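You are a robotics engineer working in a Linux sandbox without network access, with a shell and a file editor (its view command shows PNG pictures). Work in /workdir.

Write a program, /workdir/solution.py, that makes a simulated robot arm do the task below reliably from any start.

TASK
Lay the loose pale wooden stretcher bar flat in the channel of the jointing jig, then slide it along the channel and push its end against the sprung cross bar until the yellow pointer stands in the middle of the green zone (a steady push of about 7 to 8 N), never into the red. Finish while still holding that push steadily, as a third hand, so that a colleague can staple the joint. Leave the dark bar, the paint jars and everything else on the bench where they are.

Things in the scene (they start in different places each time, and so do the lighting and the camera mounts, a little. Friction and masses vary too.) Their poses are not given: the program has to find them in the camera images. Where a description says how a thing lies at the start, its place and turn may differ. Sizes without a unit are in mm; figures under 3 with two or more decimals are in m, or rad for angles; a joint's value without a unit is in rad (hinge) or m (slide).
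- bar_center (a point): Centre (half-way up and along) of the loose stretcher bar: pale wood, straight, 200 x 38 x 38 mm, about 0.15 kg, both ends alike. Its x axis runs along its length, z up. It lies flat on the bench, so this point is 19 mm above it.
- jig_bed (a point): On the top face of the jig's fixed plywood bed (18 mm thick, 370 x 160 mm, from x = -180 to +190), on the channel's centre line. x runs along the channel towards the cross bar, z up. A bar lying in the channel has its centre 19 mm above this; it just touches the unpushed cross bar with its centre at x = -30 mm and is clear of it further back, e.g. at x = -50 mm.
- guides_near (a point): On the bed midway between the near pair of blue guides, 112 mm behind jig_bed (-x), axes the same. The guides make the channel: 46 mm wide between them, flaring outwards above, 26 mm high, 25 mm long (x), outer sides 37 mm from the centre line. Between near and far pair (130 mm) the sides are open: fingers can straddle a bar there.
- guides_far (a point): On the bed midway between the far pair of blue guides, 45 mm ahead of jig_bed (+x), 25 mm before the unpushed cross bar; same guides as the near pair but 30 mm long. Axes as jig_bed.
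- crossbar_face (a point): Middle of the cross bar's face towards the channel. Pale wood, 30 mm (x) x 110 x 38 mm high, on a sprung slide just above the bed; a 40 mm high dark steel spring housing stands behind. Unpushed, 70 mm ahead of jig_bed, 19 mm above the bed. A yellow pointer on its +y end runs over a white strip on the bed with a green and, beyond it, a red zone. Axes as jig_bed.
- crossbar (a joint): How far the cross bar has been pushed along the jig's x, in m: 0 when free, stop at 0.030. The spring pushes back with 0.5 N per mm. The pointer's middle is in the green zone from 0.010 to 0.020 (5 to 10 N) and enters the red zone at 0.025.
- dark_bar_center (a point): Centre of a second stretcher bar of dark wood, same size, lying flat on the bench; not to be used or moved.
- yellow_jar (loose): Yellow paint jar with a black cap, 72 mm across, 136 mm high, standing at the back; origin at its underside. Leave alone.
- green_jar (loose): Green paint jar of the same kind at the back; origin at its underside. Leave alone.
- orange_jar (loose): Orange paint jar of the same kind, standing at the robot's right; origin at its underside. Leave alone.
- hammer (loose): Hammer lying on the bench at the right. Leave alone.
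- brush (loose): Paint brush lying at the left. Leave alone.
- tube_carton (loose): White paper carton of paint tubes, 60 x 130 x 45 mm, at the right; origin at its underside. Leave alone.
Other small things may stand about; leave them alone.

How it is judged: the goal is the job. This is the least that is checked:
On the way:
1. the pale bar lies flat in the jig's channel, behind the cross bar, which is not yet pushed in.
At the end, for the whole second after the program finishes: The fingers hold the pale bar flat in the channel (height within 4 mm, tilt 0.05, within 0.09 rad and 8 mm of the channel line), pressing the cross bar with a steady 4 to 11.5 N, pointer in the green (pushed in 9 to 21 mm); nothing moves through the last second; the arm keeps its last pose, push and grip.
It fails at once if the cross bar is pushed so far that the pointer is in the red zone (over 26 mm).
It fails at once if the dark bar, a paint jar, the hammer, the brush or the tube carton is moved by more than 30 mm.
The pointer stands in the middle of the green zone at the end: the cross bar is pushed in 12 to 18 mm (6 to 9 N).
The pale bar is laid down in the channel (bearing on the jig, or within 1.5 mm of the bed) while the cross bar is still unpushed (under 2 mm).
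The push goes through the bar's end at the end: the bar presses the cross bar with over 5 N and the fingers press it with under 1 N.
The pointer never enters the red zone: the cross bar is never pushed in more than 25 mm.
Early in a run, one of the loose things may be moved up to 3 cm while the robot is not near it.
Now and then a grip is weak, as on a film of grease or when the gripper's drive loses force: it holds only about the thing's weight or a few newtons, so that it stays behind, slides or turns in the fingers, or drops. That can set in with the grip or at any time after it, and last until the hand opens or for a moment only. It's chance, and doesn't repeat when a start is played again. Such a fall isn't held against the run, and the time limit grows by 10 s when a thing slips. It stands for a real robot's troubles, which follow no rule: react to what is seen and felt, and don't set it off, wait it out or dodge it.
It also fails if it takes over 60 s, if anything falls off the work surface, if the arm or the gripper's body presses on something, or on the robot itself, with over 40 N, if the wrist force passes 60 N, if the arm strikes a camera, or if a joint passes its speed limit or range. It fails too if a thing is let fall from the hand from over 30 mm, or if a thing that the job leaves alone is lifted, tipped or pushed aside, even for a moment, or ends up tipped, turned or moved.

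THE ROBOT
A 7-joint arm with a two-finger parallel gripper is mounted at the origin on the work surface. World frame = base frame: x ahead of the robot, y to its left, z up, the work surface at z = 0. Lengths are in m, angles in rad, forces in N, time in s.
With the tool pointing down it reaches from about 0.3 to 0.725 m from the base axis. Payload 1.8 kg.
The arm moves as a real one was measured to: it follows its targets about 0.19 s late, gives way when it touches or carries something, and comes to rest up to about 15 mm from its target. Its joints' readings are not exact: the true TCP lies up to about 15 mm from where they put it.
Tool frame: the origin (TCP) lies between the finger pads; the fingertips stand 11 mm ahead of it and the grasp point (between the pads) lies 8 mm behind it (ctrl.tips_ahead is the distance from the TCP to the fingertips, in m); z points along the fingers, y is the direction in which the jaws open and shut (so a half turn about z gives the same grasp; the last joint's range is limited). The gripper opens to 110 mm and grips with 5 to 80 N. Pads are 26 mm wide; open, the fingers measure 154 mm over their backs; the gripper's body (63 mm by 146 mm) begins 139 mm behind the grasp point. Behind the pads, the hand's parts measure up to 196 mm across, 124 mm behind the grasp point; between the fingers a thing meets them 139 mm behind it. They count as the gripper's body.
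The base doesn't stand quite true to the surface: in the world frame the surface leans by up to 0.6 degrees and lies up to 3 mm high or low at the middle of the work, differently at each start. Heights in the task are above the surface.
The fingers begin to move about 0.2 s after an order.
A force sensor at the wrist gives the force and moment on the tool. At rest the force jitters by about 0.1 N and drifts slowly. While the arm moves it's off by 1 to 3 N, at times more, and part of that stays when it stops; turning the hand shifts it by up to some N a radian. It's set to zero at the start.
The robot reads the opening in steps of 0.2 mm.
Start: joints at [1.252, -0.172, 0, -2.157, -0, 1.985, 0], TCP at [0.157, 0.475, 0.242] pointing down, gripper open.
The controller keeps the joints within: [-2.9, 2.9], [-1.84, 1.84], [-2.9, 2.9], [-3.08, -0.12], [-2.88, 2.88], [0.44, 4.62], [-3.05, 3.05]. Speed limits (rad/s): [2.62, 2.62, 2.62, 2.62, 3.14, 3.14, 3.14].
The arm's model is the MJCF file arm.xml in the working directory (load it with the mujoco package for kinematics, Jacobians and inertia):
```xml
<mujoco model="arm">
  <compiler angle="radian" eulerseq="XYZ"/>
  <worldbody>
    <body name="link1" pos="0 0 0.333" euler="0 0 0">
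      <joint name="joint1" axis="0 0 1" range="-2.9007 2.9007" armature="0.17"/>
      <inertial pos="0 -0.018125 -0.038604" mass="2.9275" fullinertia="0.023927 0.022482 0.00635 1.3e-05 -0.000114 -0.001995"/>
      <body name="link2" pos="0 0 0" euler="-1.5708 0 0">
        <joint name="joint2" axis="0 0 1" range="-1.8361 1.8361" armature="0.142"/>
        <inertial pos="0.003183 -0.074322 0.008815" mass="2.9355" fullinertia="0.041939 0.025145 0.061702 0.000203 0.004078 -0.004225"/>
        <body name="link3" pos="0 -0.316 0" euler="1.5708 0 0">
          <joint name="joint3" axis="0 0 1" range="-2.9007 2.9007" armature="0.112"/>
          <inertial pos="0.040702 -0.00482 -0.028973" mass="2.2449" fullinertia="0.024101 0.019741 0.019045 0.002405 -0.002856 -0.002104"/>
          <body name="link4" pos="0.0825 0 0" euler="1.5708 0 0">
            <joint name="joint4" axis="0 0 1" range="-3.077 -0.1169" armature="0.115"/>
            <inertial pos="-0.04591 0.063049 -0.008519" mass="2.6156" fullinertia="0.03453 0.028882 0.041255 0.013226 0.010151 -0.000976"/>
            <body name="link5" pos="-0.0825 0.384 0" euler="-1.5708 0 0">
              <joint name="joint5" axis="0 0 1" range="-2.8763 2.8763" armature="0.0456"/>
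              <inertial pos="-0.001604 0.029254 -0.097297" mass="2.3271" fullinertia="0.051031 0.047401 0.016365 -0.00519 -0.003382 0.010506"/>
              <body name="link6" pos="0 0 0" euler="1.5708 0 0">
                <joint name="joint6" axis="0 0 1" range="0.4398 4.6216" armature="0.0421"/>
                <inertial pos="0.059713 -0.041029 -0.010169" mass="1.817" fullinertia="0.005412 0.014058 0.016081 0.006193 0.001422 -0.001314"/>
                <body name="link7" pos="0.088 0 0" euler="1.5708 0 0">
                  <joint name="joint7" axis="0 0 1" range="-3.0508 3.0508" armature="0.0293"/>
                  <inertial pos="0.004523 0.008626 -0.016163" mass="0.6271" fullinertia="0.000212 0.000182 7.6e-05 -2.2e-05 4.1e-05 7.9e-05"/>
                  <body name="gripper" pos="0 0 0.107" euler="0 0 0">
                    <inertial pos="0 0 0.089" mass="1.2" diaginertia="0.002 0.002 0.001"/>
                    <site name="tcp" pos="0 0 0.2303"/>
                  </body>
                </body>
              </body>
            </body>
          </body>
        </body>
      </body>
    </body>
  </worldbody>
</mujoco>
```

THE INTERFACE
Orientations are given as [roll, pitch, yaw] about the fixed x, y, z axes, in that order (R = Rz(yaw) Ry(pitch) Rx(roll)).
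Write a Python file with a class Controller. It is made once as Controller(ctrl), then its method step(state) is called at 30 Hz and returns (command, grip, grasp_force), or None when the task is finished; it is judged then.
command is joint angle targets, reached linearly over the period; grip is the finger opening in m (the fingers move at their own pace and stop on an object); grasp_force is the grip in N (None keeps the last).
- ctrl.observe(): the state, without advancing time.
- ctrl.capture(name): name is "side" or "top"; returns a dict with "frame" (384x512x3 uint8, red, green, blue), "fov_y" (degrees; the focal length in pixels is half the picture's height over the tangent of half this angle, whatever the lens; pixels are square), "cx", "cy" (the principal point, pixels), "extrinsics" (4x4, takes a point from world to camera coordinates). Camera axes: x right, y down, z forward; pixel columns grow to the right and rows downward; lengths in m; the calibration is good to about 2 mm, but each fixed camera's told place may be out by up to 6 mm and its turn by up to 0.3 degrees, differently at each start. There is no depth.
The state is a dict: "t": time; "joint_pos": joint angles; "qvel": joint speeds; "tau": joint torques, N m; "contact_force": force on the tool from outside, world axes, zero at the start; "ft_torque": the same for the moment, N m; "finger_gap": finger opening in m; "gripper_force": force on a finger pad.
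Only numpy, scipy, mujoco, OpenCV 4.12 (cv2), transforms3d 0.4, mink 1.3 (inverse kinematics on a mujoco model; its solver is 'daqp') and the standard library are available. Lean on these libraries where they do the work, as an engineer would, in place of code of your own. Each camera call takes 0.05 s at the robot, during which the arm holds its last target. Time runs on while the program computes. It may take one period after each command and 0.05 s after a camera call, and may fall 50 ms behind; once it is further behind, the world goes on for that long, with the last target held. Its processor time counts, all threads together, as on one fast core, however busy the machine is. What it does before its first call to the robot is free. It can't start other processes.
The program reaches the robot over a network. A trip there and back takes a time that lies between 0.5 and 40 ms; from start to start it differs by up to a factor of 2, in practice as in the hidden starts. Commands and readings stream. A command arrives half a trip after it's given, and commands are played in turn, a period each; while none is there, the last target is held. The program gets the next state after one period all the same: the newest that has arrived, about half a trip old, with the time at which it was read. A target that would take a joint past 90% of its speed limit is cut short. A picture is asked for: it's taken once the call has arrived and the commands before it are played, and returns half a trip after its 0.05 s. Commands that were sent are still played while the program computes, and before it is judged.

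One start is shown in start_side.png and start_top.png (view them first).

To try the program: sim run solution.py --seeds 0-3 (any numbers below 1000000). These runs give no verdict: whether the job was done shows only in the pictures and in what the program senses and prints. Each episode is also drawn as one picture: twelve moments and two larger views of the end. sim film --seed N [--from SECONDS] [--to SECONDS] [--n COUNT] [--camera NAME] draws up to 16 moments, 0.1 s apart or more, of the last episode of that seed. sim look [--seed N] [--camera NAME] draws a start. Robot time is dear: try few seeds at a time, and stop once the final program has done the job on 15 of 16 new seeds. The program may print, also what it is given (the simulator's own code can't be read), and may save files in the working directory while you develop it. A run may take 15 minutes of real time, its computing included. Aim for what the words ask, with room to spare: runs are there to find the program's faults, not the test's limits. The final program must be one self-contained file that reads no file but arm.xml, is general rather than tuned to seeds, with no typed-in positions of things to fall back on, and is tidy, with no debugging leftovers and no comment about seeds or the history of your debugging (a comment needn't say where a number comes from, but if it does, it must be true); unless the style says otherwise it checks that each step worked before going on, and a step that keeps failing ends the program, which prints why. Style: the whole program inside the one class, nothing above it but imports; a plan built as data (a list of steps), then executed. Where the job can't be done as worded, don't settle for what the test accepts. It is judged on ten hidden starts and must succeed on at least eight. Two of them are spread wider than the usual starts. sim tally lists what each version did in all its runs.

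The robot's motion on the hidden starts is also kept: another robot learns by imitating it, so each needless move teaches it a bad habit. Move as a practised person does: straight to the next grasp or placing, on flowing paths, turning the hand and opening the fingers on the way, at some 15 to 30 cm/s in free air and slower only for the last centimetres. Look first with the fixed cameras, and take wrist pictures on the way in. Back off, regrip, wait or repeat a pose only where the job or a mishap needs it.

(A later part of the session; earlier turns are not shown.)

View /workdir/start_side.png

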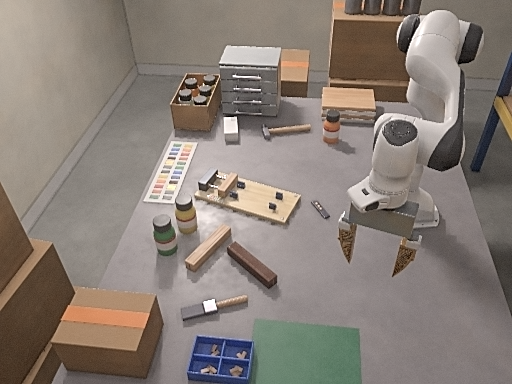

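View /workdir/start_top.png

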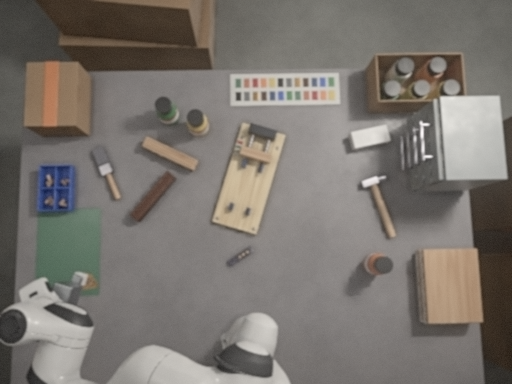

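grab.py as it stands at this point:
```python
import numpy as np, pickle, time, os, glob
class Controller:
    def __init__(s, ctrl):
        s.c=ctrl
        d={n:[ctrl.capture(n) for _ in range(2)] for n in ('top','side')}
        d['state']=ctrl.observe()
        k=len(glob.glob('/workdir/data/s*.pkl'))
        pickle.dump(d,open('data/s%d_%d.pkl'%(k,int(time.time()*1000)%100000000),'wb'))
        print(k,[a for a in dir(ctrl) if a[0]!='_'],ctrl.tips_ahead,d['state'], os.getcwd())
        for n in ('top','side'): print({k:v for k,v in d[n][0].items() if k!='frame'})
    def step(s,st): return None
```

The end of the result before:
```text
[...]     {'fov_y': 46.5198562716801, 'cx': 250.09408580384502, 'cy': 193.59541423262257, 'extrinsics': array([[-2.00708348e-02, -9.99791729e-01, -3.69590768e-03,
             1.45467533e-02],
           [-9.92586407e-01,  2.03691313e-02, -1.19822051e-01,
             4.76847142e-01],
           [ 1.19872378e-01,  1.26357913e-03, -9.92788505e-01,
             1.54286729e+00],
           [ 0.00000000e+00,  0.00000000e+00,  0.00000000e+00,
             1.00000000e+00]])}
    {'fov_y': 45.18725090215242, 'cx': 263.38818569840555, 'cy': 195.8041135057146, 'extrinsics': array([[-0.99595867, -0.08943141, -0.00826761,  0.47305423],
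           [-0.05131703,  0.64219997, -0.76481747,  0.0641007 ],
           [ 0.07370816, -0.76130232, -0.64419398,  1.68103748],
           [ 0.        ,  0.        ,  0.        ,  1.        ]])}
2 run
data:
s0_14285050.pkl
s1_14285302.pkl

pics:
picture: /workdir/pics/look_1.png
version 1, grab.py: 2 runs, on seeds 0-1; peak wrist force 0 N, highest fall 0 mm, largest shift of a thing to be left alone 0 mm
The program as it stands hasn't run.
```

```bash
cd /workdir; rm data/*; sed -i "s/print(k.*/print('s%d'%k, s.tag)/; /for n in ('top','side'): print/d; s/        pickle.dump.*/        s.tag='%08d'%(int(time.time()*1000)%100000000); pickle.dump(d,open('data\/s%s.pkl'%s.tag,'wb'))/" grab.py; sim run grab.py --seeds 0-11 | grep -E "seed|s[0-9]" | tee map.txt
python - <<'E'
import re,os
t=open('map.txt').read()
for s,tag in re.findall(r'seed (\d+): ran.*?s\d+ (\d{8})',t,re.S): os.rename(f'data/s{tag}.pkl',f'data/seed{s}.pkl')
import pickle,cv2,numpy as np
D=[pickle.load(open(f'data/seed{i}.pkl','rb')) for i in range(12)]
for n in ('top','side'):
    ims=[d[n][0]['frame'][:,:,::-1] for d in D]
    cv2.imwrite(f'pics/all_{n}.png',np.vstack([np.hstack(ims[i:i+4]) for i in (0,4,8)]))
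E
```

View /workdir/pics/all_top.png

View /workdir/pics/all_side.png

```text
seed 0: ran (1.6 s)
    s0 14298300
seed 1: ran (1.61 s)
    s1 14298367
seed 2: ran (1.57 s)
    s2 14299628
seed 3: ran (1.62 s)
    s3 14300813
seed 4: ran (1.61 s)
    s4 14303154
seed 5: ran (1.6 s)
    s5 14303242
seed 6: ran (1.57 s)
    s6 14304435
seed 7: ran (1.61 s)
    s7 14305954
seed 8: ran (1.62 s)
    s9 14308271
seed 9: ran (1.61 s)
    s8 14308167
seed 10: ran (1.62 s)
    s10 14309214
seed 11: ran (1.59 s)
    s11 14310358
```

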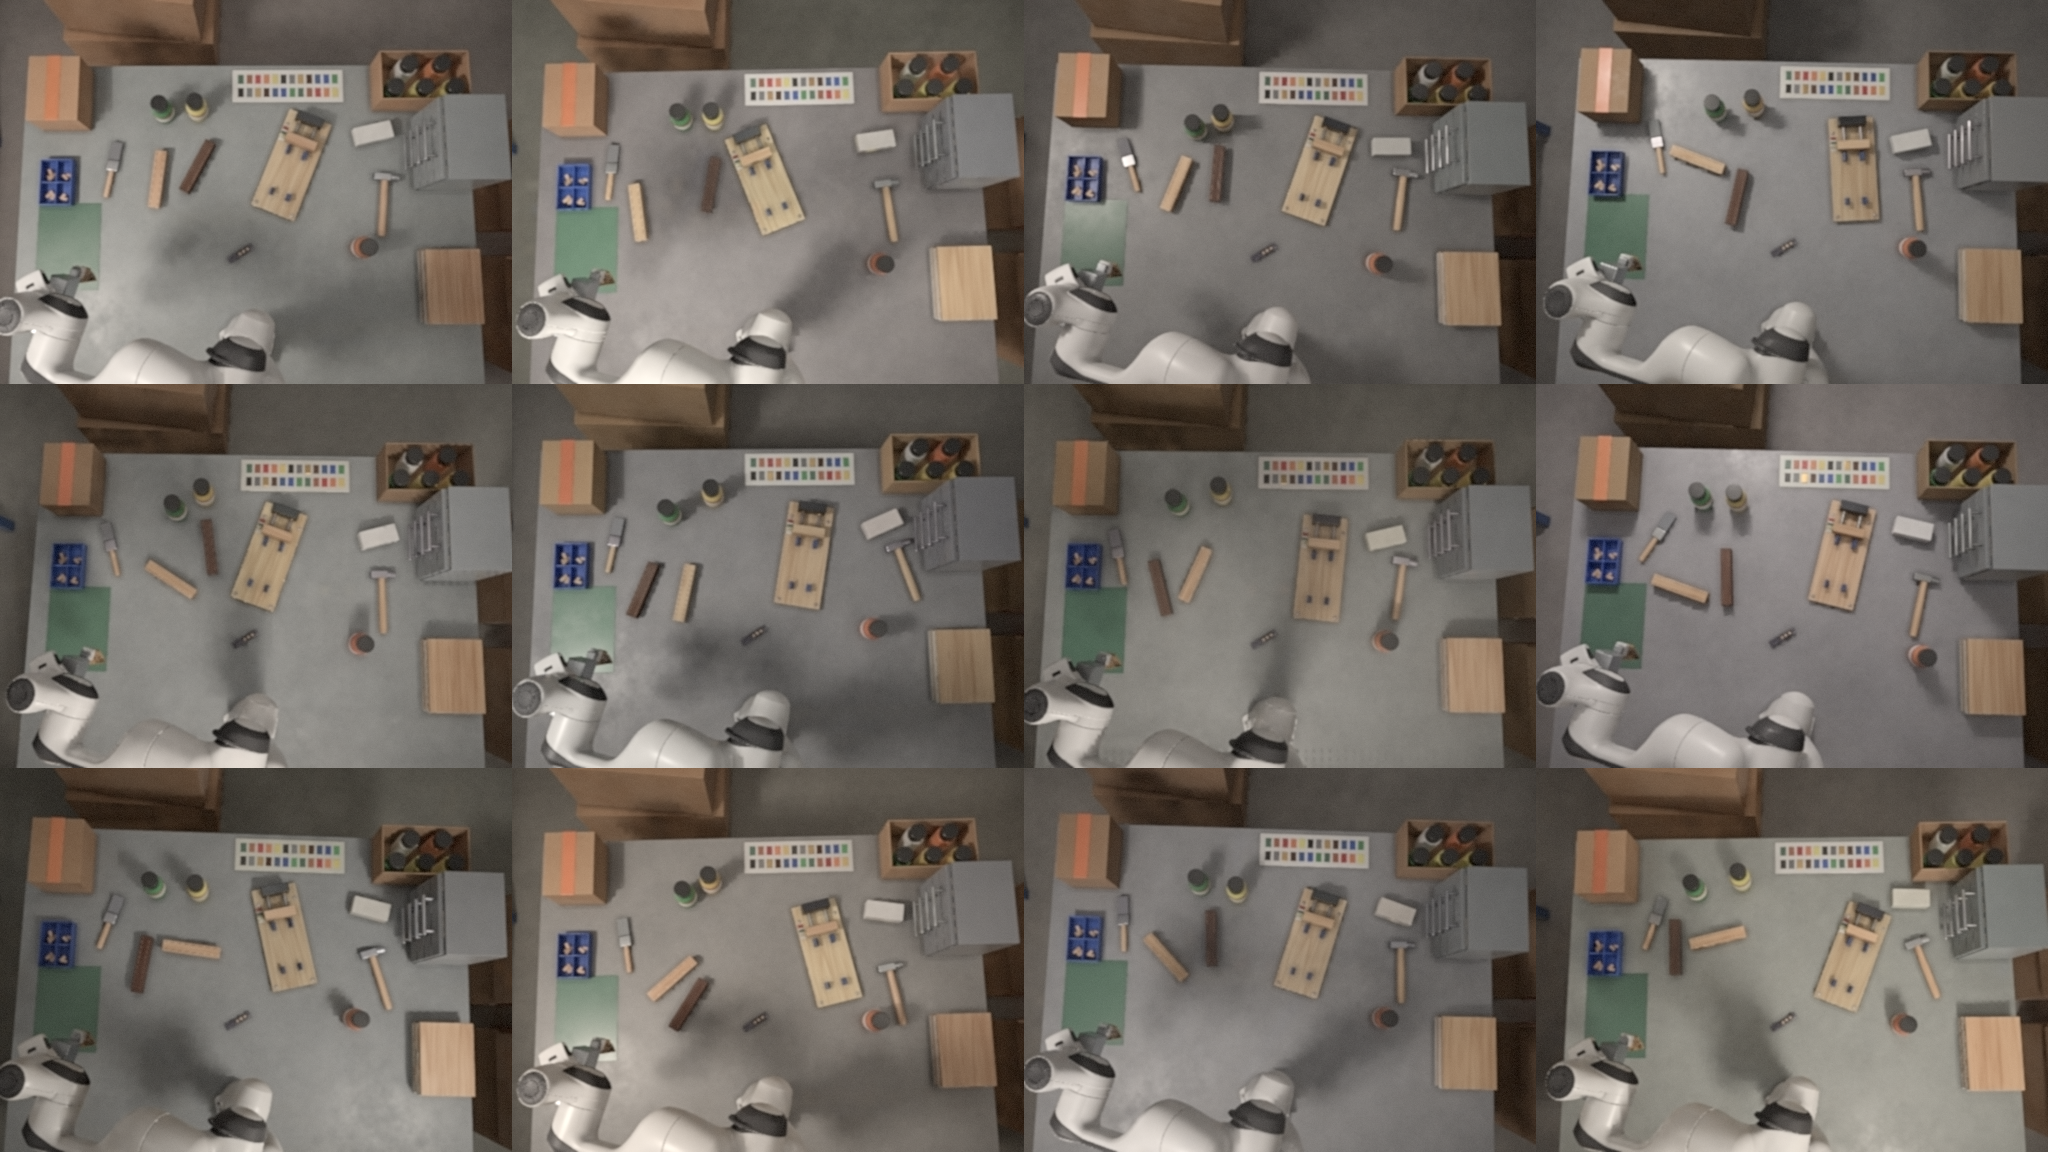

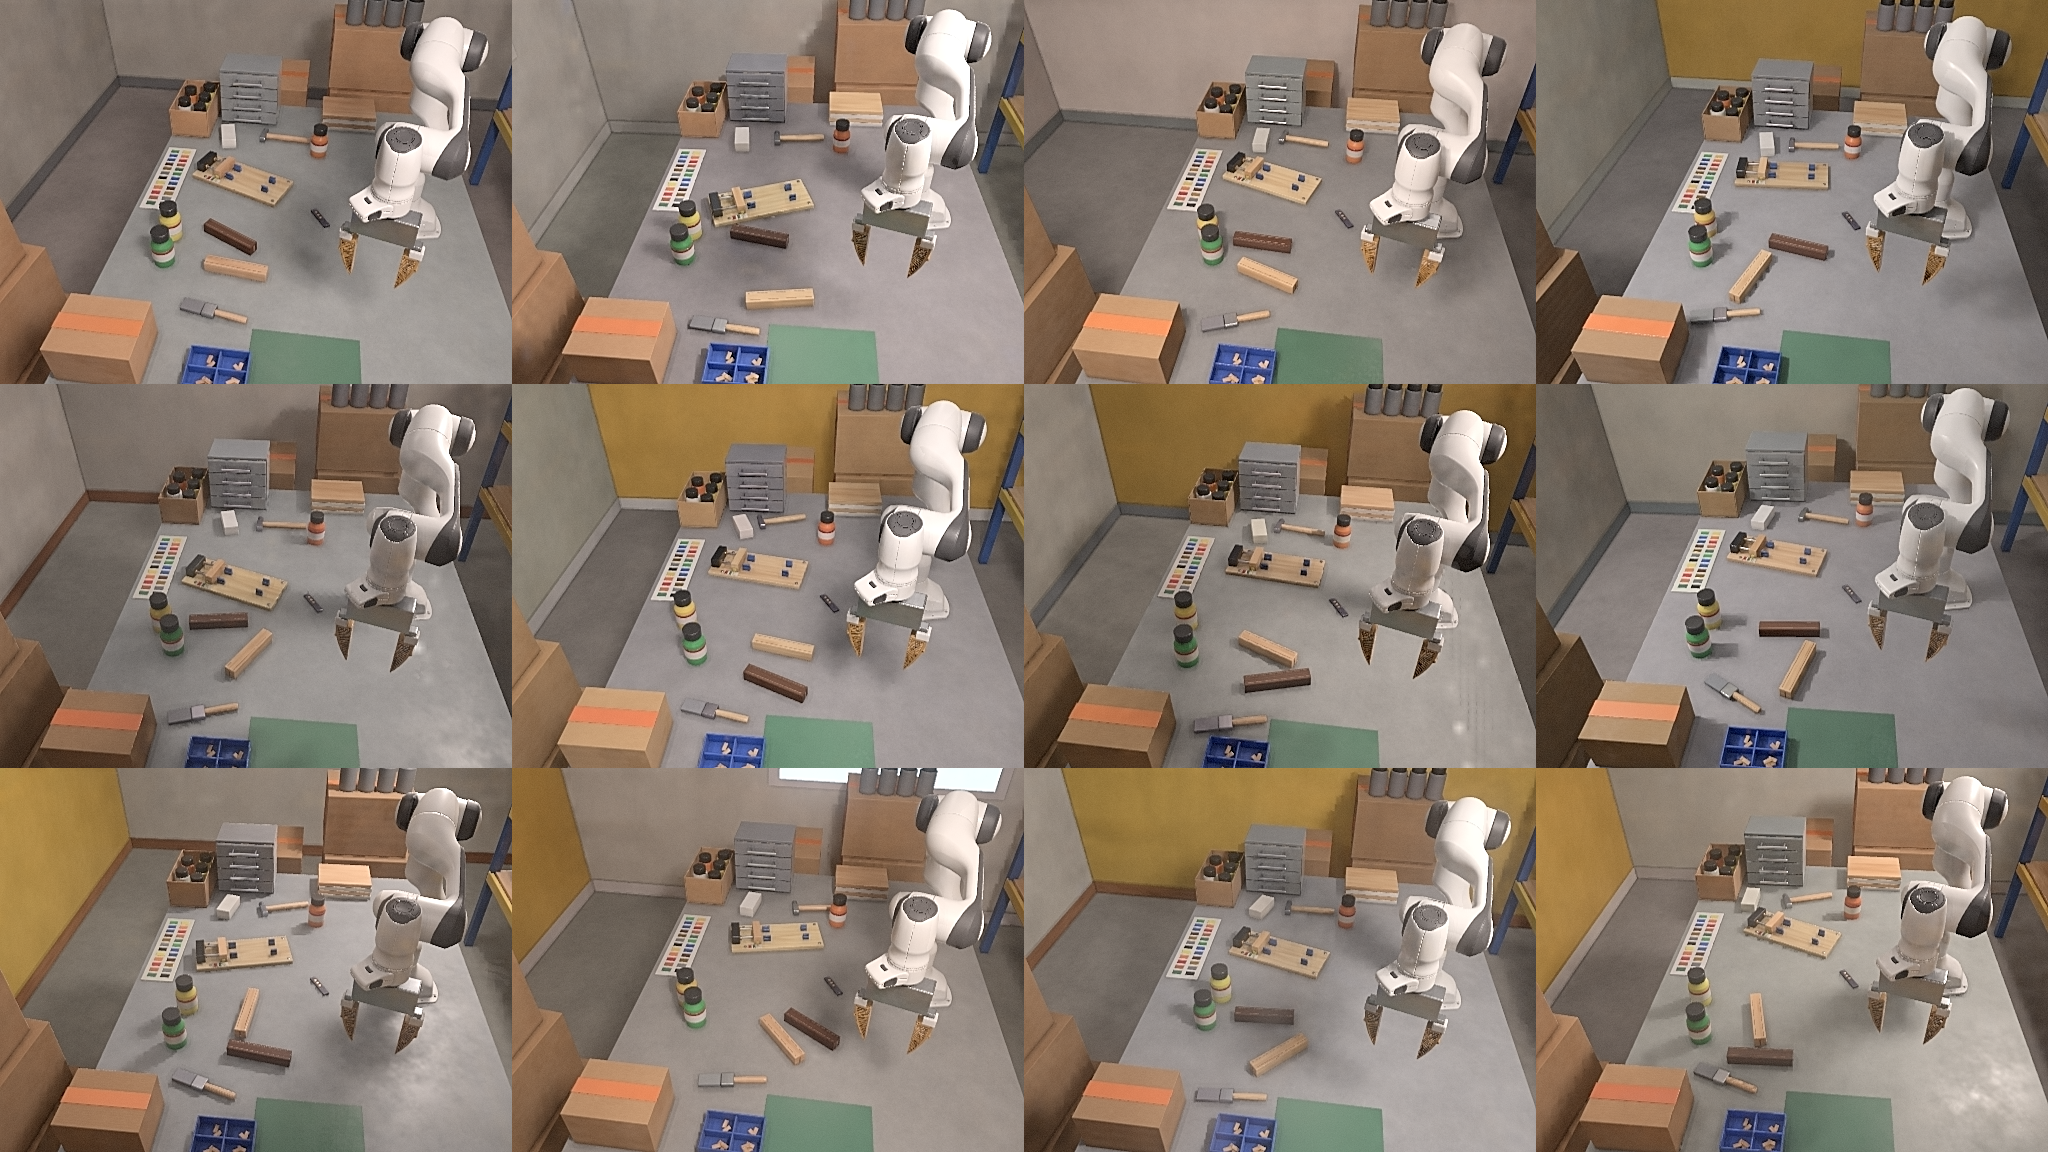

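```bash
cd /workdir; cat > util.py <<'E'
import pickle,cv2,numpy as np
def load(i): return pickle.load(open(f'data/seed{i}.pkl','rb'))
def proj(c,P):
    P=np.asarray(P,float);E=c['extrinsics'];q=P@E[:3,:3].T+E[:3,3];f=192/np.tan(np.radians(c['fov_y'])/2)
    return np.stack([f*q[...,0]/q[...,2]+c['cx'],f*q[...,1]/q[...,2]+c['cy']],-1)
def rect(c,z,x0,x1,y0,y1,res):
    X,Y=np.meshgrid(np.arange(x1,x0,-res),np.arange(y1,y0,-res),indexing='ij')
    uv=proj(c,np.stack([X,Y,X*0+z],-1)).astype(np.float32)
    return cv2.remap(c['frame'],uv[...,0],uv[...,1],cv2.INTER_CUBIC)
E
python - <<'E'
from util import *
rows=[]
for i in (1,5):
    d=load(i)
    rows.append(np.hstack([rect(d[n][0],.018,.3,.8,-.3,.5,.0008) for n in('top','side')]))
cv2.imwrite('pics/a.png',np.vstack(rows)[:,:,::-1])
ims=[]
for i,(u,v) in ((1,(180,160)),(5,(180,140)),(8,(175,140)),(9,(200,125))):
    ims.append(cv2.resize(load(i)['side'][0]['frame'][v:v+80,u:u+128],None,fx=8,fy=8,interpolation=cv2.INTER_CUBIC))
cv2.imwrite('pics/b.png',np.vstack([np.hstack(ims[:2]),np.hstack(ims[2:])])[:,:,::-1])
for i in range(4):
  for n in('top','side'):
    c=load(i)[n][0];E=c['extrinsics'];print(n,-E[:3,:3].T@E[:3,3], np.std(c['frame'].astype(float)-load(i)[n][1]['frame']))
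E
```

View /workdir/pics/a.png

View /workdir/pics/b.png

```text
top [ 0.29327833 -0.01729549  1.56907602] 2.303662618881451
side [0.34174725 1.25969146 1.13096046] 3.0129198492105984
top [0.28865678 0.00288123 1.58893148] 2.2164077251499728
side [0.35052574 1.28091817 1.13585058] 2.8534118235348203
top [0.28412796 0.00791721 1.59198083] 2.597510413062061
side [0.33535206 1.27616943 1.16546008] 2.937827159690928
top [ 0.28415879 -0.00241504  1.58958833] 2.526388153527354
side [0.30996032 1.28659146 1.12174781] 3.232039892232304
```

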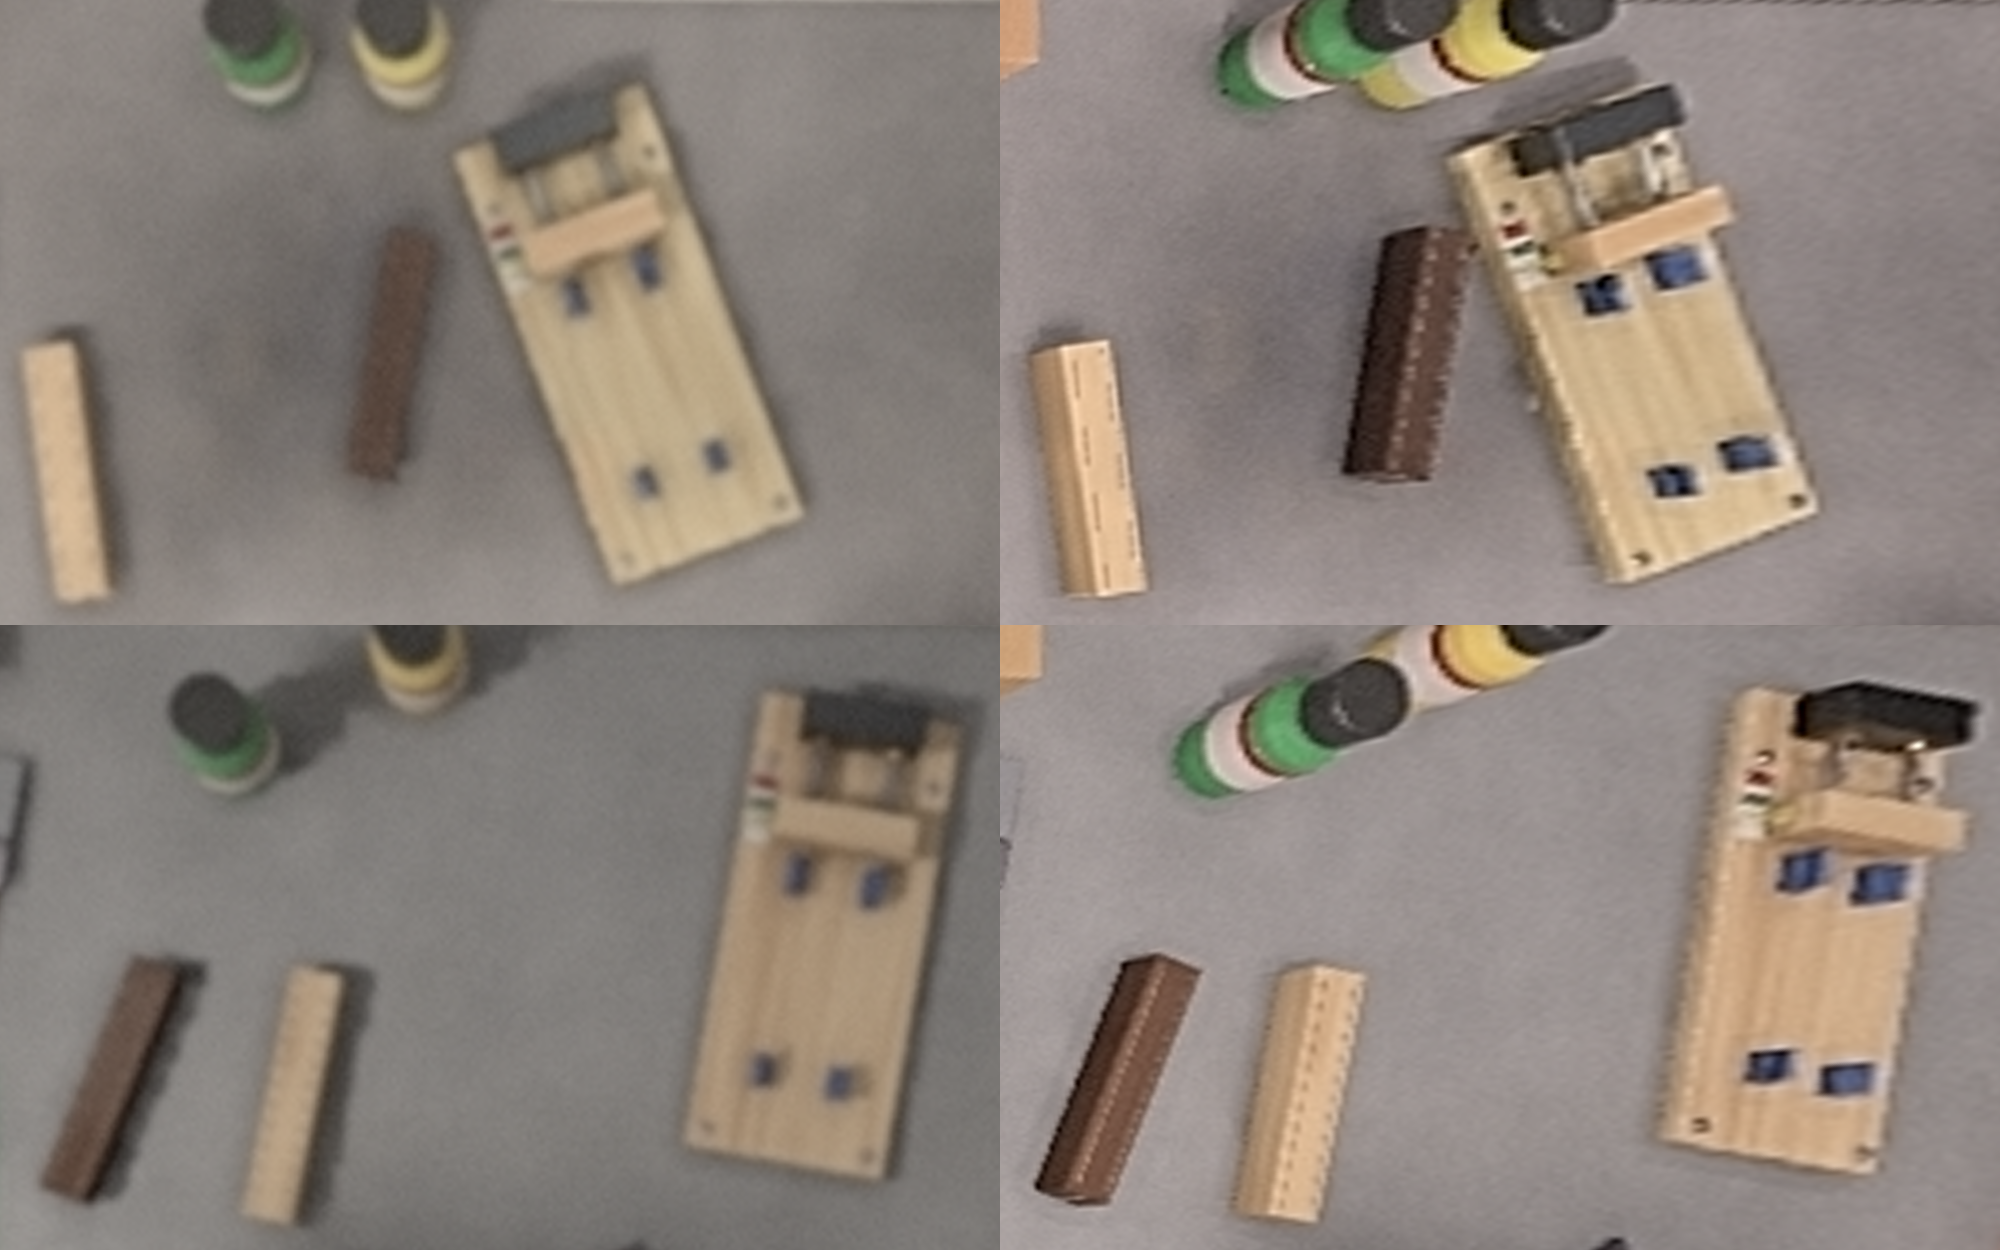

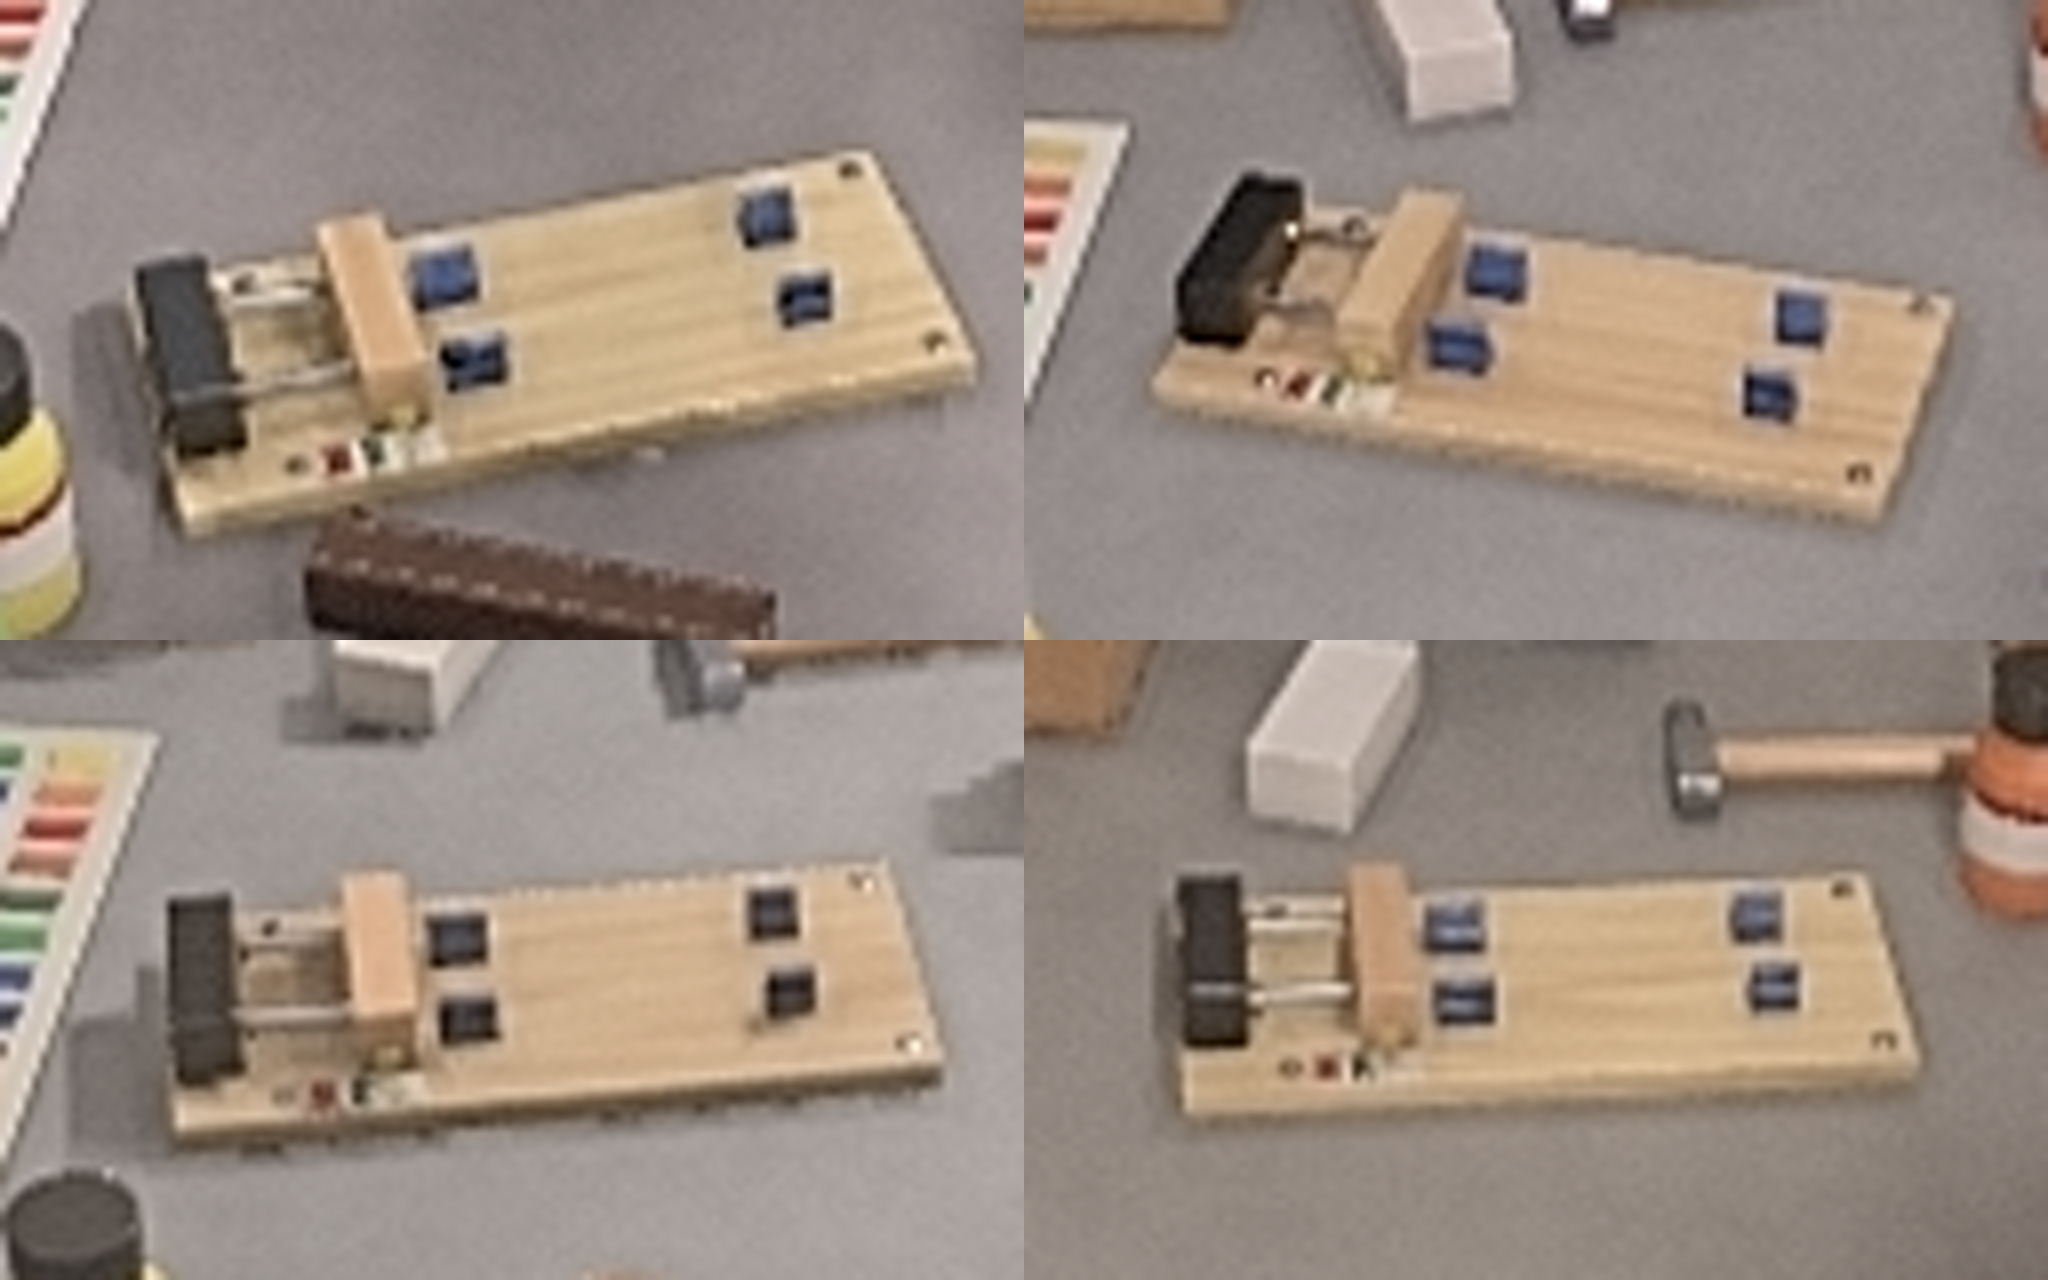

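```bash
cd /workdir; python - <<'E'
from util import *
rows=[]
for i in (1,9,10,11):
    d=load(i)
    r=rect(d['top'][0],.03,.2,.9,-.6,.6,.002).astype(np.float32)
    g=np.median(r.reshape(-1,3),0); print(g); r/=g
    f=[(r[...,0]-r[...,2])*300+40,(r[...,1]-r[...,2])*500+40,(r[...,0]-r[...,1])/r.mean(2)*400+60]
    rows.append(np.hstack(f))
cv2.imwrite('pics/a.png',np.clip(np.vstack(rows),0,255).astype(np.uint8))
ims=[]
for i in (1,5,8):
    ims.append(cv2.resize(load(i)['side'][0]['frame'][180:300,320:440],None,fx=6,fy=6,interpolation=cv2.INTER_CUBIC))
cv2.imwrite('pics/b.png',np.hstack(ims)[:,:,::-1])
E
```

View /workdir/pics/a.png

View /workdir/pics/b.png

```text
[131. 125. 120.]
[137. 130. 121.]
[115. 112. 107.]
[139. 134. 123.]
```

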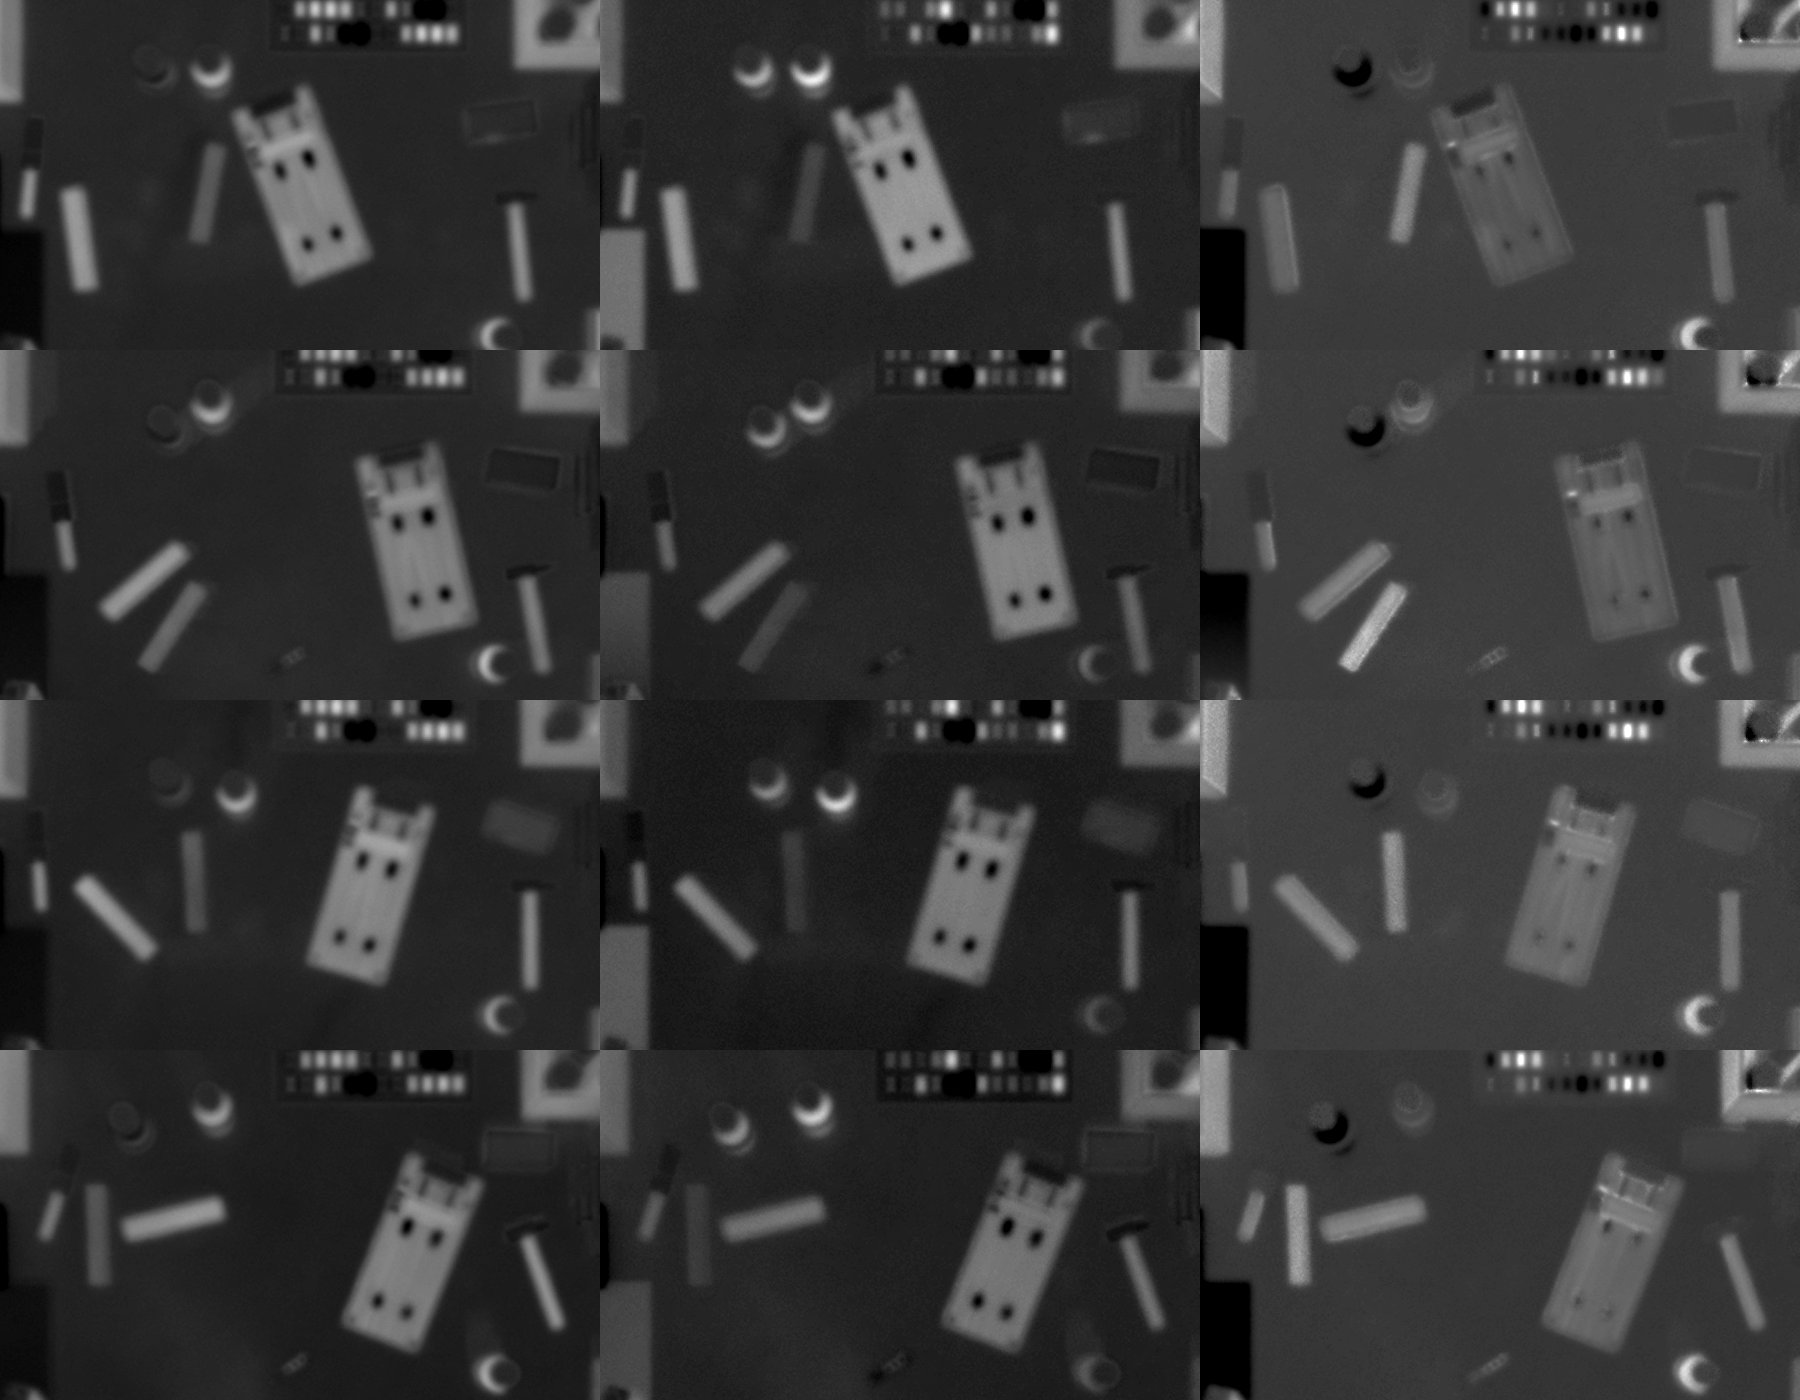

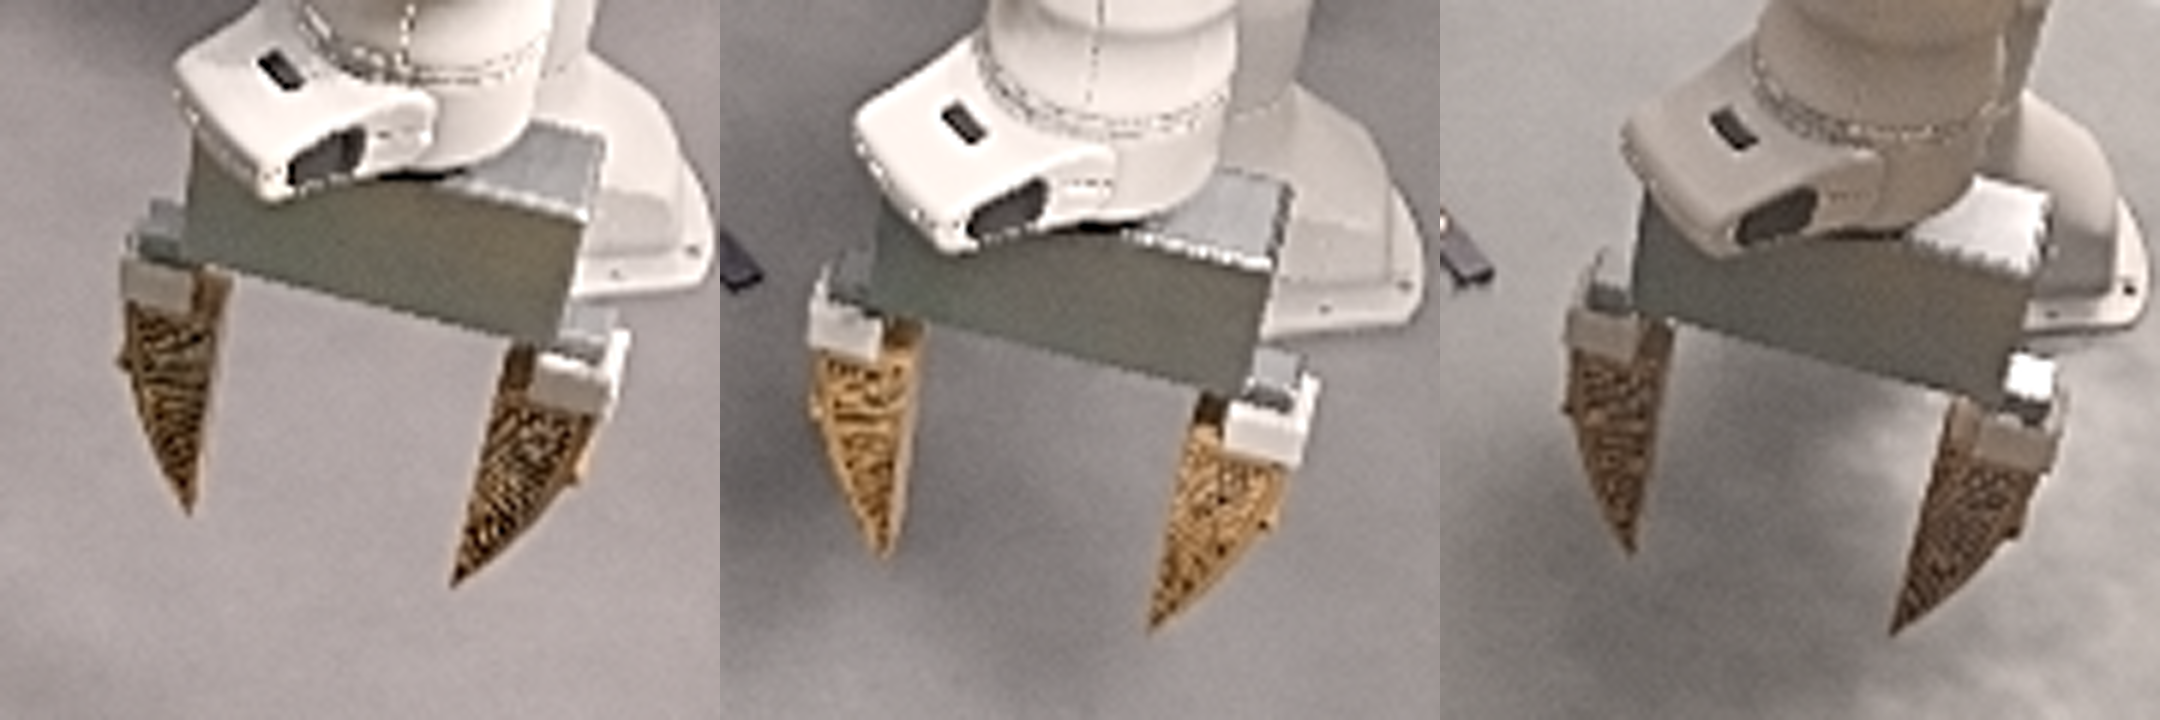

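```bash
cd /workdir; cat > explore.py <<'E'
import numpy as np, pickle, time, cv2, mujoco, mink
from util import rect
from transforms3d.euler import euler2mat
class Controller:
    def __init__(s, ctrl):
        s.c=ctrl
        s.m=mujoco.MjModel.from_xml_path('arm.xml'); s.cfg=mink.Configuration(s.m)
        s.task=mink.FrameTask('tcp','site',1.,.3); s.post=mink.PostureTask(s.m,[0,0,.03,0,0,0,0]); s.post.set_target(np.zeros(7))
        s.st=ctrl.observe(); s.cfg.update(s.st['joint_pos']); s.log=[]; s.pics=[]; s.g=.11
        T=s.cfg.get_transform_frame_to_world('tcp','site').as_matrix()
        s.p=np.r_[T[:3,3],np.arctan2(T[1,0],T[0,0])]; s.gen=s.run(); s.q=s.cfg.q
    def snap(s,tag):
        d=dict(tag=tag,st0=s.c.observe()); 
        d['side']=s.c.capture('side'); d['st1']=s.c.observe(); d['top']=s.c.capture('top'); d['st2']=s.c.observe(); s.pics.append(d); return d
    def ik(s,p):
        s.task.set_target(mink.SE3.from_rotation_and_translation(mink.SO3.from_matrix(euler2mat(np.pi,0,p[3])),p[:3]))
        for _ in range(2): s.cfg.integrate_inplace(mink.solve_ik(s.cfg,[s.task,s.post],1.,'daqp',1e-6),1.)
        s.q=s.cfg.q
    def move(s,p,T):
        a=s.p.copy();n=int(T*30);p=np.array(p)
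        for i in range(1,n+1):
            u=i/n;s.p=a+(p-a)*u**3*(10-15*u+6*u*u);s.ik(s.p);yield
    def wait(s,T):
        for i in range(int(T*30)): yield
    def run(s):
        d=s.snap('start')
        r=rect(d['top'],.03,.2,.85,-.4,.5,.002).astype(np.float32);r/=np.median(r.reshape(-1,3),0)
        mk=((r[...,0]-r[...,2]>.2)&(r.mean(2)>.9)).astype(np.uint8)
        for c in cv2.findContours(mk,0,1)[0]:
            (u,v),(w,h),a=cv2.minAreaRect(c)
            if w<h: w,h,a=h,w,a+90
            a=np.radians(a); P=np.array([.85-v*.002,.5-u*.002]); yaw=np.arctan2(-np.cos(a),-np.sin(a)); yaw=(yaw+np.pi/2)%np.pi-np.pi/2
            if 90<w<115 and 15<h<28 and P[1]>0: bar=(*P,yaw)
            if w>160 and h>70: jig=(*P,yaw)
        print(bar,jig,s.p)
        yield from s.move([*bar[:2],.11,bar[2]],2.); yield from s.wait(.7); s.snap('hover')
        s.g=.08
        yield from s.move([*bar[:2],.07,bar[2]],.6); yield from s.wait(.7); s.snap('hover2')
        yield from s.move([*bar[:2],.028,bar[2]],1.); yield from s.wait(.5); s.snap('down')
        s.g=0; yield from s.wait(1.2); s.snap('grip')
        yield from s.move([*bar[:2],.13,bar[2]],1.); yield from s.wait(.7); s.snap('lift')
        c=np.array(jig[:2])-.055*np.array([np.cos(jig[2]),np.sin(jig[2])])
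        yield from s.move([*c,.13,jig[2]],2.); yield from s.wait(.7); s.snap('over')
        yield from s.move([*c,.09,jig[2]],.6); yield from s.wait(.7); s.snap('over2')
        for i in range(150):
            s.p[2]-=.0005; s.ik(s.p); yield
            if s.st['contact_force'][2]>10: break
        yield from s.wait(.5); s.snap('laid')
        for i in range(72):
            s.p[:2]+=.0005*np.array([np.cos(jig[2]),np.sin(jig[2])]); s.ik(s.p); yield
            if np.linalg.norm(s.st['contact_force'])>25: break
        yield from s.wait(1); s.snap('push')
        pickle.dump(dict(log=s.log,pics=s.pics,bar=bar,jig=jig),open('data/ex_%d.pkl'%(bar[0]*1e4),'wb')); print(int(bar[0]*1e4))
    def step(s,st):
        s.st=st
        try: next(s.gen)
        except StopIteration: return None
        s.log.append(dict(st,q=s.q.copy(),p=s.p.copy()))
        return s.q,s.g,40
E
sed -i 's/^from util import rect//' explore.py; sed -n '3,$p' util.py >> explore.py; sim run explore.py --seeds 0-1; sim run explore.py --seeds 7
```

```text
seed 0: ran (22.8 s)
  peaks (forces smoothed over 0.04 s; joint_speed as a share of its limit): {'wrist_N': 13.05, 'joint_speed': 0.3}
  printed:
    (np.float64(0.5379080200195312), np.float64(0.3132029113769531), np.float64(-0.11487660210878836)) (np.float64(0.5833609008789062), np.float64(-0.15673376464843747), np.float64(-0.3947911278930363)) [0.1568498  0.47504718 0.24271962 1.2518708 ]
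    5379
seed 1: ran (21.65 s)
  peaks (forces smoothed over 0.04 s; joint_speed as a share of its limit): {'wrist_N': 16.1, 'joint_speed': 0.34}
  printed:
    (np.float64(0.42201571655273434), np.float64(0.44398813247680663), np.float64(0.13992461420163504)) (np.float64(0.5288482055664062), np.float64(-0.002295166015624961), np.float64(0.3539973589474199)) [0.15683353 0.47505712 0.24271437 1.25191627]
    4220
seed 0 drawn, picture: /workdir/pics/film_16_0.png
seed 1 drawn, picture: /workdir/pics/film_16_1.png
2 run
seed 7: ran (23.19 s)
  peaks (forces smoothed over 0.04 s; joint_speed as a share of its limit): {'wrist_N': 15.52, 'joint_speed': 0.41}
  printed:
    (np.float64(0.4314502563476562), np.float64(0.38412945556640626), np.float64(1.2627435566574143)) (np.float64(0.5652471008300781), np.float64(-0.18138824462890624), np.float64(-0.21866896131309765)) [0.1568636  0.47503857 0.24271491 1.25184409]
    4314
seed 7 drawn, picture: /workdir/pics/film_17_7.png
1 run
```

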